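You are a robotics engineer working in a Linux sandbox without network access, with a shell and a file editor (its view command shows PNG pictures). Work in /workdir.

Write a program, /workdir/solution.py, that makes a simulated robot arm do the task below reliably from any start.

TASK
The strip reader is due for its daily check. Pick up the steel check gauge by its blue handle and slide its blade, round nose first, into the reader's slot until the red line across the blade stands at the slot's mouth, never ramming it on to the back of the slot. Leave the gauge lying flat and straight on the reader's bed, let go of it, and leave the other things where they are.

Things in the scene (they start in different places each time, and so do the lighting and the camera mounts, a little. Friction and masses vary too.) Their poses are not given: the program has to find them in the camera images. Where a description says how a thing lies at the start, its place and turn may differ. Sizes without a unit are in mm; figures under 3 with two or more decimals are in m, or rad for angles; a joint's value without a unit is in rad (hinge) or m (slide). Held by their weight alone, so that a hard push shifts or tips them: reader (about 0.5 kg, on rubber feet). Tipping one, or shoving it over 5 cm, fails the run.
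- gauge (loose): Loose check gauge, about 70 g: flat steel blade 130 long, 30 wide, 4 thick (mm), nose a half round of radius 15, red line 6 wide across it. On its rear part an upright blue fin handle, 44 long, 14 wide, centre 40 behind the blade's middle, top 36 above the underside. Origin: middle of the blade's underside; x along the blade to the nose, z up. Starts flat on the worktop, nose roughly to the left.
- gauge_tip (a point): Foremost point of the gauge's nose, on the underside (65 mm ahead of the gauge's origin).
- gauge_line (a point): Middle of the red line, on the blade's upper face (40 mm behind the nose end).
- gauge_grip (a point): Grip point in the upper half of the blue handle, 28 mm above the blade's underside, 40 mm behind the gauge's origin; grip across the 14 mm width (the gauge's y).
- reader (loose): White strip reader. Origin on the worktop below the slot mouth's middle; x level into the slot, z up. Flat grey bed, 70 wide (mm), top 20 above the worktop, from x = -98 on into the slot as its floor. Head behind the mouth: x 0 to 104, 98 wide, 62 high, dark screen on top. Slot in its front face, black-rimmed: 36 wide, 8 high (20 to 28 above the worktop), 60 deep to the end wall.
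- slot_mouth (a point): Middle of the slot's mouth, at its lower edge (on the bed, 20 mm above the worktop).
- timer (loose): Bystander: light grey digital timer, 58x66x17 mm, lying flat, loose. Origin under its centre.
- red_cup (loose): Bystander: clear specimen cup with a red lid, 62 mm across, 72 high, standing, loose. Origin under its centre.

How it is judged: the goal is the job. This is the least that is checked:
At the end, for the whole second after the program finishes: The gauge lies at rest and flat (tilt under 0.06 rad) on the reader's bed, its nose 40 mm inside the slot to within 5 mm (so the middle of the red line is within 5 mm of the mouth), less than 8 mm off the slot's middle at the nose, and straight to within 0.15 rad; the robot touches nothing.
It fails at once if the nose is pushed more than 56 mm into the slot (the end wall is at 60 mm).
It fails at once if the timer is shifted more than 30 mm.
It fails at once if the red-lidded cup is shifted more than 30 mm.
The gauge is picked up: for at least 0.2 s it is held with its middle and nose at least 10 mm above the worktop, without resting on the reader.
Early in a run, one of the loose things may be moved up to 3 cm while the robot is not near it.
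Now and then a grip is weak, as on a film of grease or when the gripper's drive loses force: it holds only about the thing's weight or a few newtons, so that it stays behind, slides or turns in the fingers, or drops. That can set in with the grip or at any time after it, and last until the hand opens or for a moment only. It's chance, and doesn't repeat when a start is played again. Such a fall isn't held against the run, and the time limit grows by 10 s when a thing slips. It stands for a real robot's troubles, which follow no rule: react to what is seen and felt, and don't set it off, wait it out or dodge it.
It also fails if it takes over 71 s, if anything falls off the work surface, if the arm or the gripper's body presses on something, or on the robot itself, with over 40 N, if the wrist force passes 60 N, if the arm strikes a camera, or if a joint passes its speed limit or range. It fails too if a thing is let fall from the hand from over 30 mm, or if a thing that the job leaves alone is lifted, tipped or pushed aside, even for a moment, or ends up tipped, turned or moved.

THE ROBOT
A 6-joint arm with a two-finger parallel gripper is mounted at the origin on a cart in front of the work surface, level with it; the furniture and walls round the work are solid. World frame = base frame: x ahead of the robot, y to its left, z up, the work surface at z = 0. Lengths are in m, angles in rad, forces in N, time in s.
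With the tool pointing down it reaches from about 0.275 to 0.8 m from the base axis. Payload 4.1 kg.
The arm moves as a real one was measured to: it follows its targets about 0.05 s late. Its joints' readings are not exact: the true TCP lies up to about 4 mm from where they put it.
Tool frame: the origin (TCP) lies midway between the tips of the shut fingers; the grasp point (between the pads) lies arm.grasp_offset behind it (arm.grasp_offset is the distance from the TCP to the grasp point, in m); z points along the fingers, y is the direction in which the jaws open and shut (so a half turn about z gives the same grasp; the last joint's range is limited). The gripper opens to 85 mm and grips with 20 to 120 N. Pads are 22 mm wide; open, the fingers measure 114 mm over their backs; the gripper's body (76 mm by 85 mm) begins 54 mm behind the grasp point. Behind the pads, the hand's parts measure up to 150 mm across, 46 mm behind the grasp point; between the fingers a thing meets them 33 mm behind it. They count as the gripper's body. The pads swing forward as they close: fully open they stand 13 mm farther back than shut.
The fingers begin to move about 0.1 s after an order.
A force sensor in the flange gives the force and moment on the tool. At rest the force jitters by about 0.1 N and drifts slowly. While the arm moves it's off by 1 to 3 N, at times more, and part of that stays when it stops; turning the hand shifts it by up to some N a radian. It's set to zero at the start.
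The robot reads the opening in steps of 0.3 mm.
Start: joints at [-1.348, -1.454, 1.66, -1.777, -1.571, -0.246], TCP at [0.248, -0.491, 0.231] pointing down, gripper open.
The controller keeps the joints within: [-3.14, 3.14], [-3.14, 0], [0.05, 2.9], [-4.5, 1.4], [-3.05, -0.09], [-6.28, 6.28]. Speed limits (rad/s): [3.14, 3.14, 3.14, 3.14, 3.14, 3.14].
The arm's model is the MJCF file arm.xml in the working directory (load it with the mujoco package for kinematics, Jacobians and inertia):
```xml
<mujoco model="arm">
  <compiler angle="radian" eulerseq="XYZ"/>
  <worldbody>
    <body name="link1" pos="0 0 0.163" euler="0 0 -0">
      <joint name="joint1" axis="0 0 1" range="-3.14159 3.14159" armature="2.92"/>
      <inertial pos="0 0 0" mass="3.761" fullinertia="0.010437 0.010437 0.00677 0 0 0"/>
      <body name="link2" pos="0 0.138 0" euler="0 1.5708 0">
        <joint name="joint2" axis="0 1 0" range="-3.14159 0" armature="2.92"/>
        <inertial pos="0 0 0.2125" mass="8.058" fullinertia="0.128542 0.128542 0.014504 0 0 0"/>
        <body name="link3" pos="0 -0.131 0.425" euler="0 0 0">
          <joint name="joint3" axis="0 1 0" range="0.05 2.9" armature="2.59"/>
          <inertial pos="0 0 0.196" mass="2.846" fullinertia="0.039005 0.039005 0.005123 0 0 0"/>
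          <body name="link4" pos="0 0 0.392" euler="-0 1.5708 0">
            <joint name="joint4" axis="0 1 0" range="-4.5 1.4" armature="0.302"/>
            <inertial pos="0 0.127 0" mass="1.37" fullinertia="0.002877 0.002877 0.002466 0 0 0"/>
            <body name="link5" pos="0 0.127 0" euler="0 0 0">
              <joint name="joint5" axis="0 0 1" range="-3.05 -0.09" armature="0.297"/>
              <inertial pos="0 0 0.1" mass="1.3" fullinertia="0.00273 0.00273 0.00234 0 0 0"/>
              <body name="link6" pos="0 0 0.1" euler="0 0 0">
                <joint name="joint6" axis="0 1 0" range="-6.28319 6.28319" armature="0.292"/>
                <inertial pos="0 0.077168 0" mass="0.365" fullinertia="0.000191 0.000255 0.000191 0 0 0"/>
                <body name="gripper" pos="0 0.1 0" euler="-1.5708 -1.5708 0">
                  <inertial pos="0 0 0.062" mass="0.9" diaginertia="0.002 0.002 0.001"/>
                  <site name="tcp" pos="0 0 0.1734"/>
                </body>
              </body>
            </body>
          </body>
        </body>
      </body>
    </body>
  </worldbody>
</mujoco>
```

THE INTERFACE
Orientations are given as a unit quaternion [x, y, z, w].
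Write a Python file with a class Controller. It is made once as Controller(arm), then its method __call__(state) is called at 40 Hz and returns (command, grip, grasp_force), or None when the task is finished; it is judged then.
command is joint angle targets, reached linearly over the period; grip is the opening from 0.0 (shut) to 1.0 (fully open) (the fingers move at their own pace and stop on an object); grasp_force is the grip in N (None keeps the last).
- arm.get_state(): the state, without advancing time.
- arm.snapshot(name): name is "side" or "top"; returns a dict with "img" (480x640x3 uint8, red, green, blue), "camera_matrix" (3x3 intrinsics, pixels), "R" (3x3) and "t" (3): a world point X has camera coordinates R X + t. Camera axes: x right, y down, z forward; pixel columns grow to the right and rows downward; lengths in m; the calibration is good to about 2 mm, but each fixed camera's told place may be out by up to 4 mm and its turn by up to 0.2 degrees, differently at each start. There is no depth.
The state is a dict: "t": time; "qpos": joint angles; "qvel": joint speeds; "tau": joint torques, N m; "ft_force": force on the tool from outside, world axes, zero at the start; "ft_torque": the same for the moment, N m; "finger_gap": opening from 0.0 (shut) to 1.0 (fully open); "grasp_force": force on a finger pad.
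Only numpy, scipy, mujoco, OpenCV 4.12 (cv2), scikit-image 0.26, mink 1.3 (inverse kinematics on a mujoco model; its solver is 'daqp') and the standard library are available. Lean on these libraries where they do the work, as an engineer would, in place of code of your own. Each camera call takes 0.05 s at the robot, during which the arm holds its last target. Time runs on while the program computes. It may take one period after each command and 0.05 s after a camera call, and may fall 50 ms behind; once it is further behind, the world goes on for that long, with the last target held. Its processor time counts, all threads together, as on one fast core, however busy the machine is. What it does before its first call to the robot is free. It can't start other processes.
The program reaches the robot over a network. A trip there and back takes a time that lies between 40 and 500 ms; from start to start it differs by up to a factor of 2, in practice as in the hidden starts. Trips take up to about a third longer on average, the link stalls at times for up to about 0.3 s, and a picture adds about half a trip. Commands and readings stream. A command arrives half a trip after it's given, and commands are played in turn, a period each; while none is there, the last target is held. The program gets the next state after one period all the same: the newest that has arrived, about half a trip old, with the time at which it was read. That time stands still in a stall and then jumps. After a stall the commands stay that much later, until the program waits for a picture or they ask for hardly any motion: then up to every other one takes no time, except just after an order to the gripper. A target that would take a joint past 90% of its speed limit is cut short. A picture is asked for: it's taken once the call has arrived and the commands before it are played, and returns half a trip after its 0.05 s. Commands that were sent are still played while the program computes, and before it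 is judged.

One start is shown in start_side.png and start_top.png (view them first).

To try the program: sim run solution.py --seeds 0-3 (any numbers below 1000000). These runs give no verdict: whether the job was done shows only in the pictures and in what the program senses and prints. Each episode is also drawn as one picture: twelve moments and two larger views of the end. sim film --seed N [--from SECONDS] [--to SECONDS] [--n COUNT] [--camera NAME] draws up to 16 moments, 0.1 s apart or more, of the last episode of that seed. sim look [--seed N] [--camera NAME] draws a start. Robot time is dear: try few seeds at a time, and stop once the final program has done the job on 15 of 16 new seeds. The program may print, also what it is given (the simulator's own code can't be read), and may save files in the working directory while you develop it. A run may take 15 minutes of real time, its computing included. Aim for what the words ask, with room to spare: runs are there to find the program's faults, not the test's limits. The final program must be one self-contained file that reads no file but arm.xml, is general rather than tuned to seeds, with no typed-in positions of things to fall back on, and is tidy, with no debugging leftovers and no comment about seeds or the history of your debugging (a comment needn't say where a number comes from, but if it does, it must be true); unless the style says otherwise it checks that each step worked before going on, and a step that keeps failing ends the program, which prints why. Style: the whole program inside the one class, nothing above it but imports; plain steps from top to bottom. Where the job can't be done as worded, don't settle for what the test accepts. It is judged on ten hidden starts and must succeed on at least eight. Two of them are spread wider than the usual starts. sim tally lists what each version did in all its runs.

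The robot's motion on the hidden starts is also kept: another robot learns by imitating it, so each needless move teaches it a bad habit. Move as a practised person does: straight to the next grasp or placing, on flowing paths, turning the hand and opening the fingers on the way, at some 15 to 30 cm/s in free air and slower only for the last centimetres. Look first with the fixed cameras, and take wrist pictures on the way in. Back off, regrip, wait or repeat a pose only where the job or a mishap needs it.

View /workdir/start_side.png

View /workdir/start_top.png

```bash
cd /workdir; ls -la; sim --help; sim run --help; sim look --help; sim film --help; nproc; python -V
```

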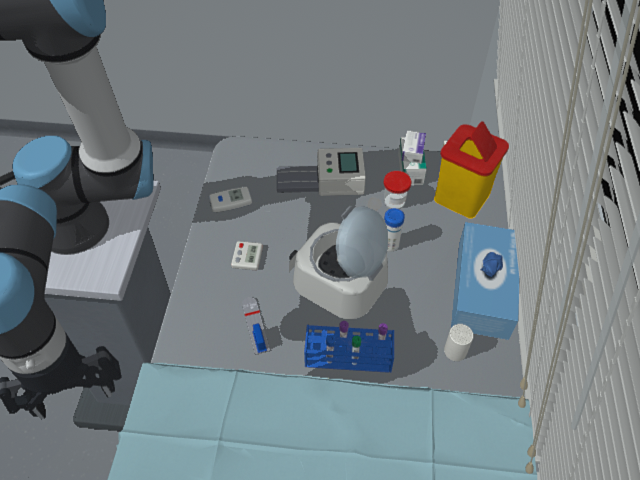

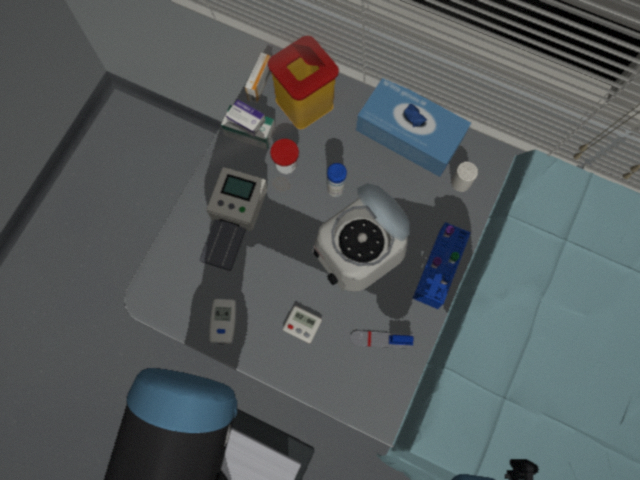

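```text
total 812
drwxr-xr-x  3 agent agent   4096 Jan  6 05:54 .
drwxr-xr-x 23 root  root    4096 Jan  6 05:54 ..
-rw-r--r--  1 agent agent   1908 Jan  1  1970 arm.xml
drwxr-xr-x  2 agent agent   4096 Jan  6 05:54 pics
-rw-r--r--  1 agent agent 363721 Jan  1  1970 start_side.png
-rw-r--r--  1 agent agent 448058 Jan  1  1970 start_top.png
usage: sim [-h] {run,look,film,tally} ...

positional arguments:
  {run,look,film,tally}

options:
  -h, --help            show this help message and exit
usage: sim run [-h] [--seeds SEEDS] [--film] program

positional arguments:
  program

options:
  -h, --help     show this help message and exit
  --seeds SEEDS
  --film
usage: sim look [-h] [--seed SEED] [--camera CAMERA]

options:
  -h, --help       show this help message and exit
  --seed SEED
  --camera CAMERA
usage: sim film [-h] [--seed SEED] [--from START] [--to STOP] [--n N]
                [--camera CAMERA]

options:
  -h, --help       show this help message and exit
  --seed SEED
  --from START
  --to STOP
  --n N
  --camera CAMERA
4
Python 3.13.15
```

```bash
cd /workdir; for s in 1 2 3; do sim look --seed $s; done; ls -R pics; sim tally
```

```text
picture: /workdir/pics/look_1.png
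picture: /workdir/pics/look_2.png
picture: /workdir/pics/look_3.png
pics:
look_1.png
look_2.png
look_3.png
no runs yet
```

View /workdir/pics/look_1.png

View /workdir/pics/look_2.png

View /workdir/pics/look_3.png

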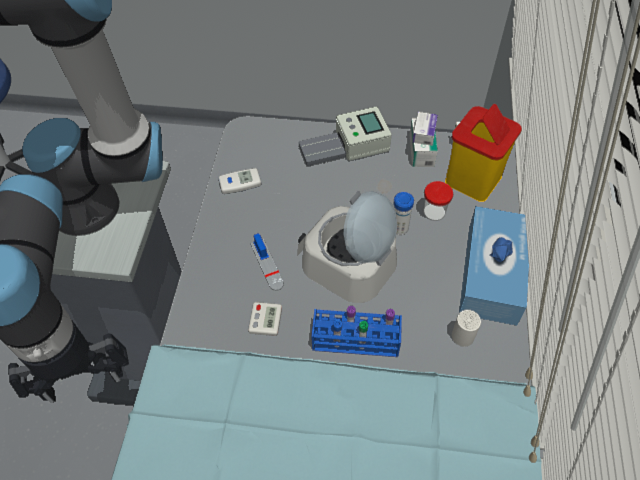

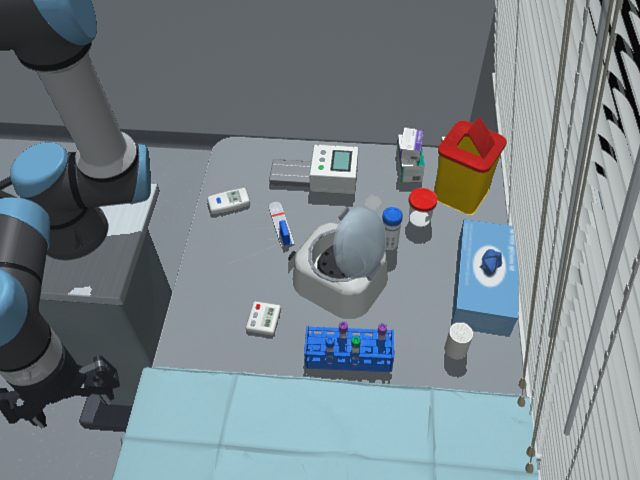

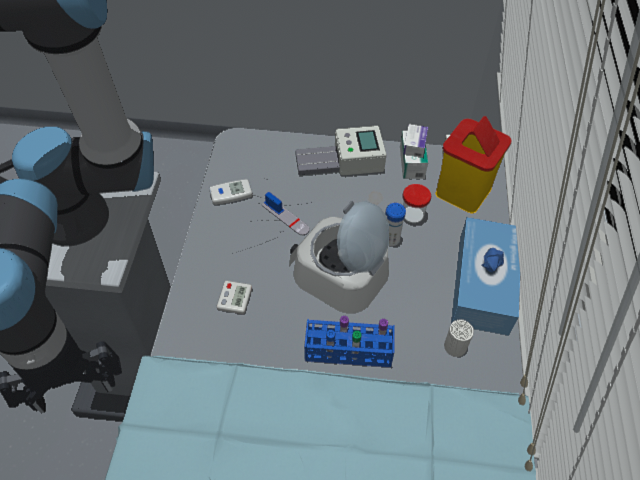

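```bash
cd /workdir; mkdir -p data; cat > probe.py <<'E'
import numpy as np, pickle, time, os, glob
class Controller:
    def __init__(s, arm):
        s.arm=arm
        print([a for a in dir(arm) if not a.startswith('_')], arm.grasp_offset)
    def __call__(s, st):
        d={'st':st}
        for n in ('side','top'):
            d[n]=s.arm.snapshot(n); print(n, s.arm.get_state()['t'])
        d['top2']=s.arm.snapshot('top')
        k=len(glob.glob('/workdir/data/p*.pkl'))
        pickle.dump(d,open('/workdir/data/p%02d_%d.pkl'%(k,time.time_ns()%10**6),'wb'))
        if k==0: print(st,{n:{a:b for a,b in d[n].items() if a!='img'} for n in ('side','top')})
        return None
E
time sim run probe.py --seeds 0-3; ls data pics
```

```text
seed 0: ran (2.09 s)
  peaks (forces smoothed over 0.04 s; joint_speed as a share of its limit): {'wrist_N': 0.02, 'joint_speed': 0.0}
  printed:
    ['MotionError', 'get_state', 'grasp_offset', 'snapshot'] 0.0187
    side 0.1833
    top 0.4667
seed 1: ran (2.09 s)
  peaks (forces smoothed over 0.04 s; joint_speed as a share of its limit): {'wrist_N': 0.02, 'joint_speed': 0.0}
  printed:
    ['MotionError', 'get_state', 'grasp_offset', 'snapshot'] 0.0187
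    side 0.1917
    top 0.4667
    {'t': 0.0, 'qpos': array([-1.348104, -1.4535  ,  1.659996, -1.777296, -1.5708  , -0.246096]), 'qvel': array([-0.00058209,  0.00076914, -0.00340419, -0.00015998,  0.00345161,
            0.00333391]), 'tau': array([  0.04731254, -27.93126232, -22.62898707,  -2.54963759,
             0.04780398,   0.04411918]), 'ft_force': array([0., 0., 0.]), 'ft_torque': array([0.00846899, 0.00564567, 0.00319121]), 'grasp_force': 0.0, 'finger_gap': 1.001463700234192} {'side': {'camera_matrix': array([[637.09654024,   0.        , 325.56240423],
           [  0.        , 637.09654024, 234.33804897],
           [  0.        ,   0.        ,   1.        ]]), 'R': array([[ 0.99309306,  0.11714887, -0.00650525],
           [ 0.09193063, -0.81136846, -0.57726075],
           [-0.0729036 ,  0.57267562, -0.81653396]]), 't': array([-0.53985089, -0.06059565,  1.42189802])}, 'top': {'camera_matrix': array([[637.98259735,   0.        , 318.96131949],
           [  0.        , 637.98259735, 237.38073789],
           [  0.        ,   0.        ,   1.        ]]), 'R': array([[ 0.35545189, -0.93466792, -0.0070598 ],
           [-0.90763476, -0.3433473 , -0.24147831],
           [ 0.22327807,  0.09224164, -0.97038054]]), 't': array([-0.21149608,  0.49015285,  1.23471298])}}
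seed 2: ran (2.02 s)
  peaks (forces smoothed over 0.04 s; joint_speed as a share of its limit): {'wrist_N': 0.02, 'joint_speed': 0.0}
  printed:
    ['MotionError', 'get_state', 'grasp_offset', 'snapshot'] 0.0187
    side 0.1667
    top 0.4
seed 3: ran (2.1 s)
  peaks (forces smoothed over 0.04 s; joint_speed as a share of its limit): {'wrist_N': 0.02, 'joint_speed': 0.0}
  printed:
    ['MotionError', 'get_state', 'grasp_offset', 'snapshot'] 0.0187
    side 0.1917
    top 0.4667
4 run
data:
p00_310230.pkl
p01_542294.pkl
p02_664835.pkl
p03_893386.pkl

pics:
look_1.png
look_2.png
look_3.png

real	0m11.580s
user	0m0.035s
sys	0m0.008s
```

```bash
cd /workdir; rm data/*; cat > probe.py <<'E'
import numpy as np, pickle, time
class Controller:
    def __init__(s, arm):
        s.arm=arm
    def __call__(s, st):
        d={'st':st}
        for n in ('side','top'):
            d[n]=s.arm.snapshot(n)
        k='%.5f'%d['side']['t'][0]
        pickle.dump(d,open('/workdir/data/p%s.pkl'%k,'wb'))
        print(k, s.arm.get_state()['t'])
        return None
E
sim run probe.py --seeds 0-15 | grep -v -e peaks -e printed | tee probe.log
```

```text
seed 0: ran (1.83 s)
    -0.54210 0.4667
seed 1: ran (1.83 s)
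    -0.53985 0.4667
seed 2: ran (1.77 s)
    -0.56374 0.4
seed 3: ran (1.83 s)
    -0.55894 0.4667
seed 4: ran (1.67 s)
    -0.55754 0.325
seed 5: ran (1.83 s)
    -0.54380 0.4917
seed 6: ran (1.78 s)
    -0.55370 0.425
seed 7: ran (1.8 s)
    -0.54393 0.4333
seed 8: ran (1.82 s)
    -0.56992 0.45
seed 9: ran (1.88 s)
    -0.56043 0.5
seed 10: ran (1.8 s)
    -0.53905 0.4333
seed 11: ran (1.75 s)
    -0.54983 0.4
seed 12: ran (1.86 s)
    -0.56024 0.475
seed 13: ran (1.88 s)
    -0.56544 0.5
seed 14: ran (1.73 s)
    -0.55370 0.3833
seed 15: ran (1.72 s)
    -0.56034 0.375
16 run
```

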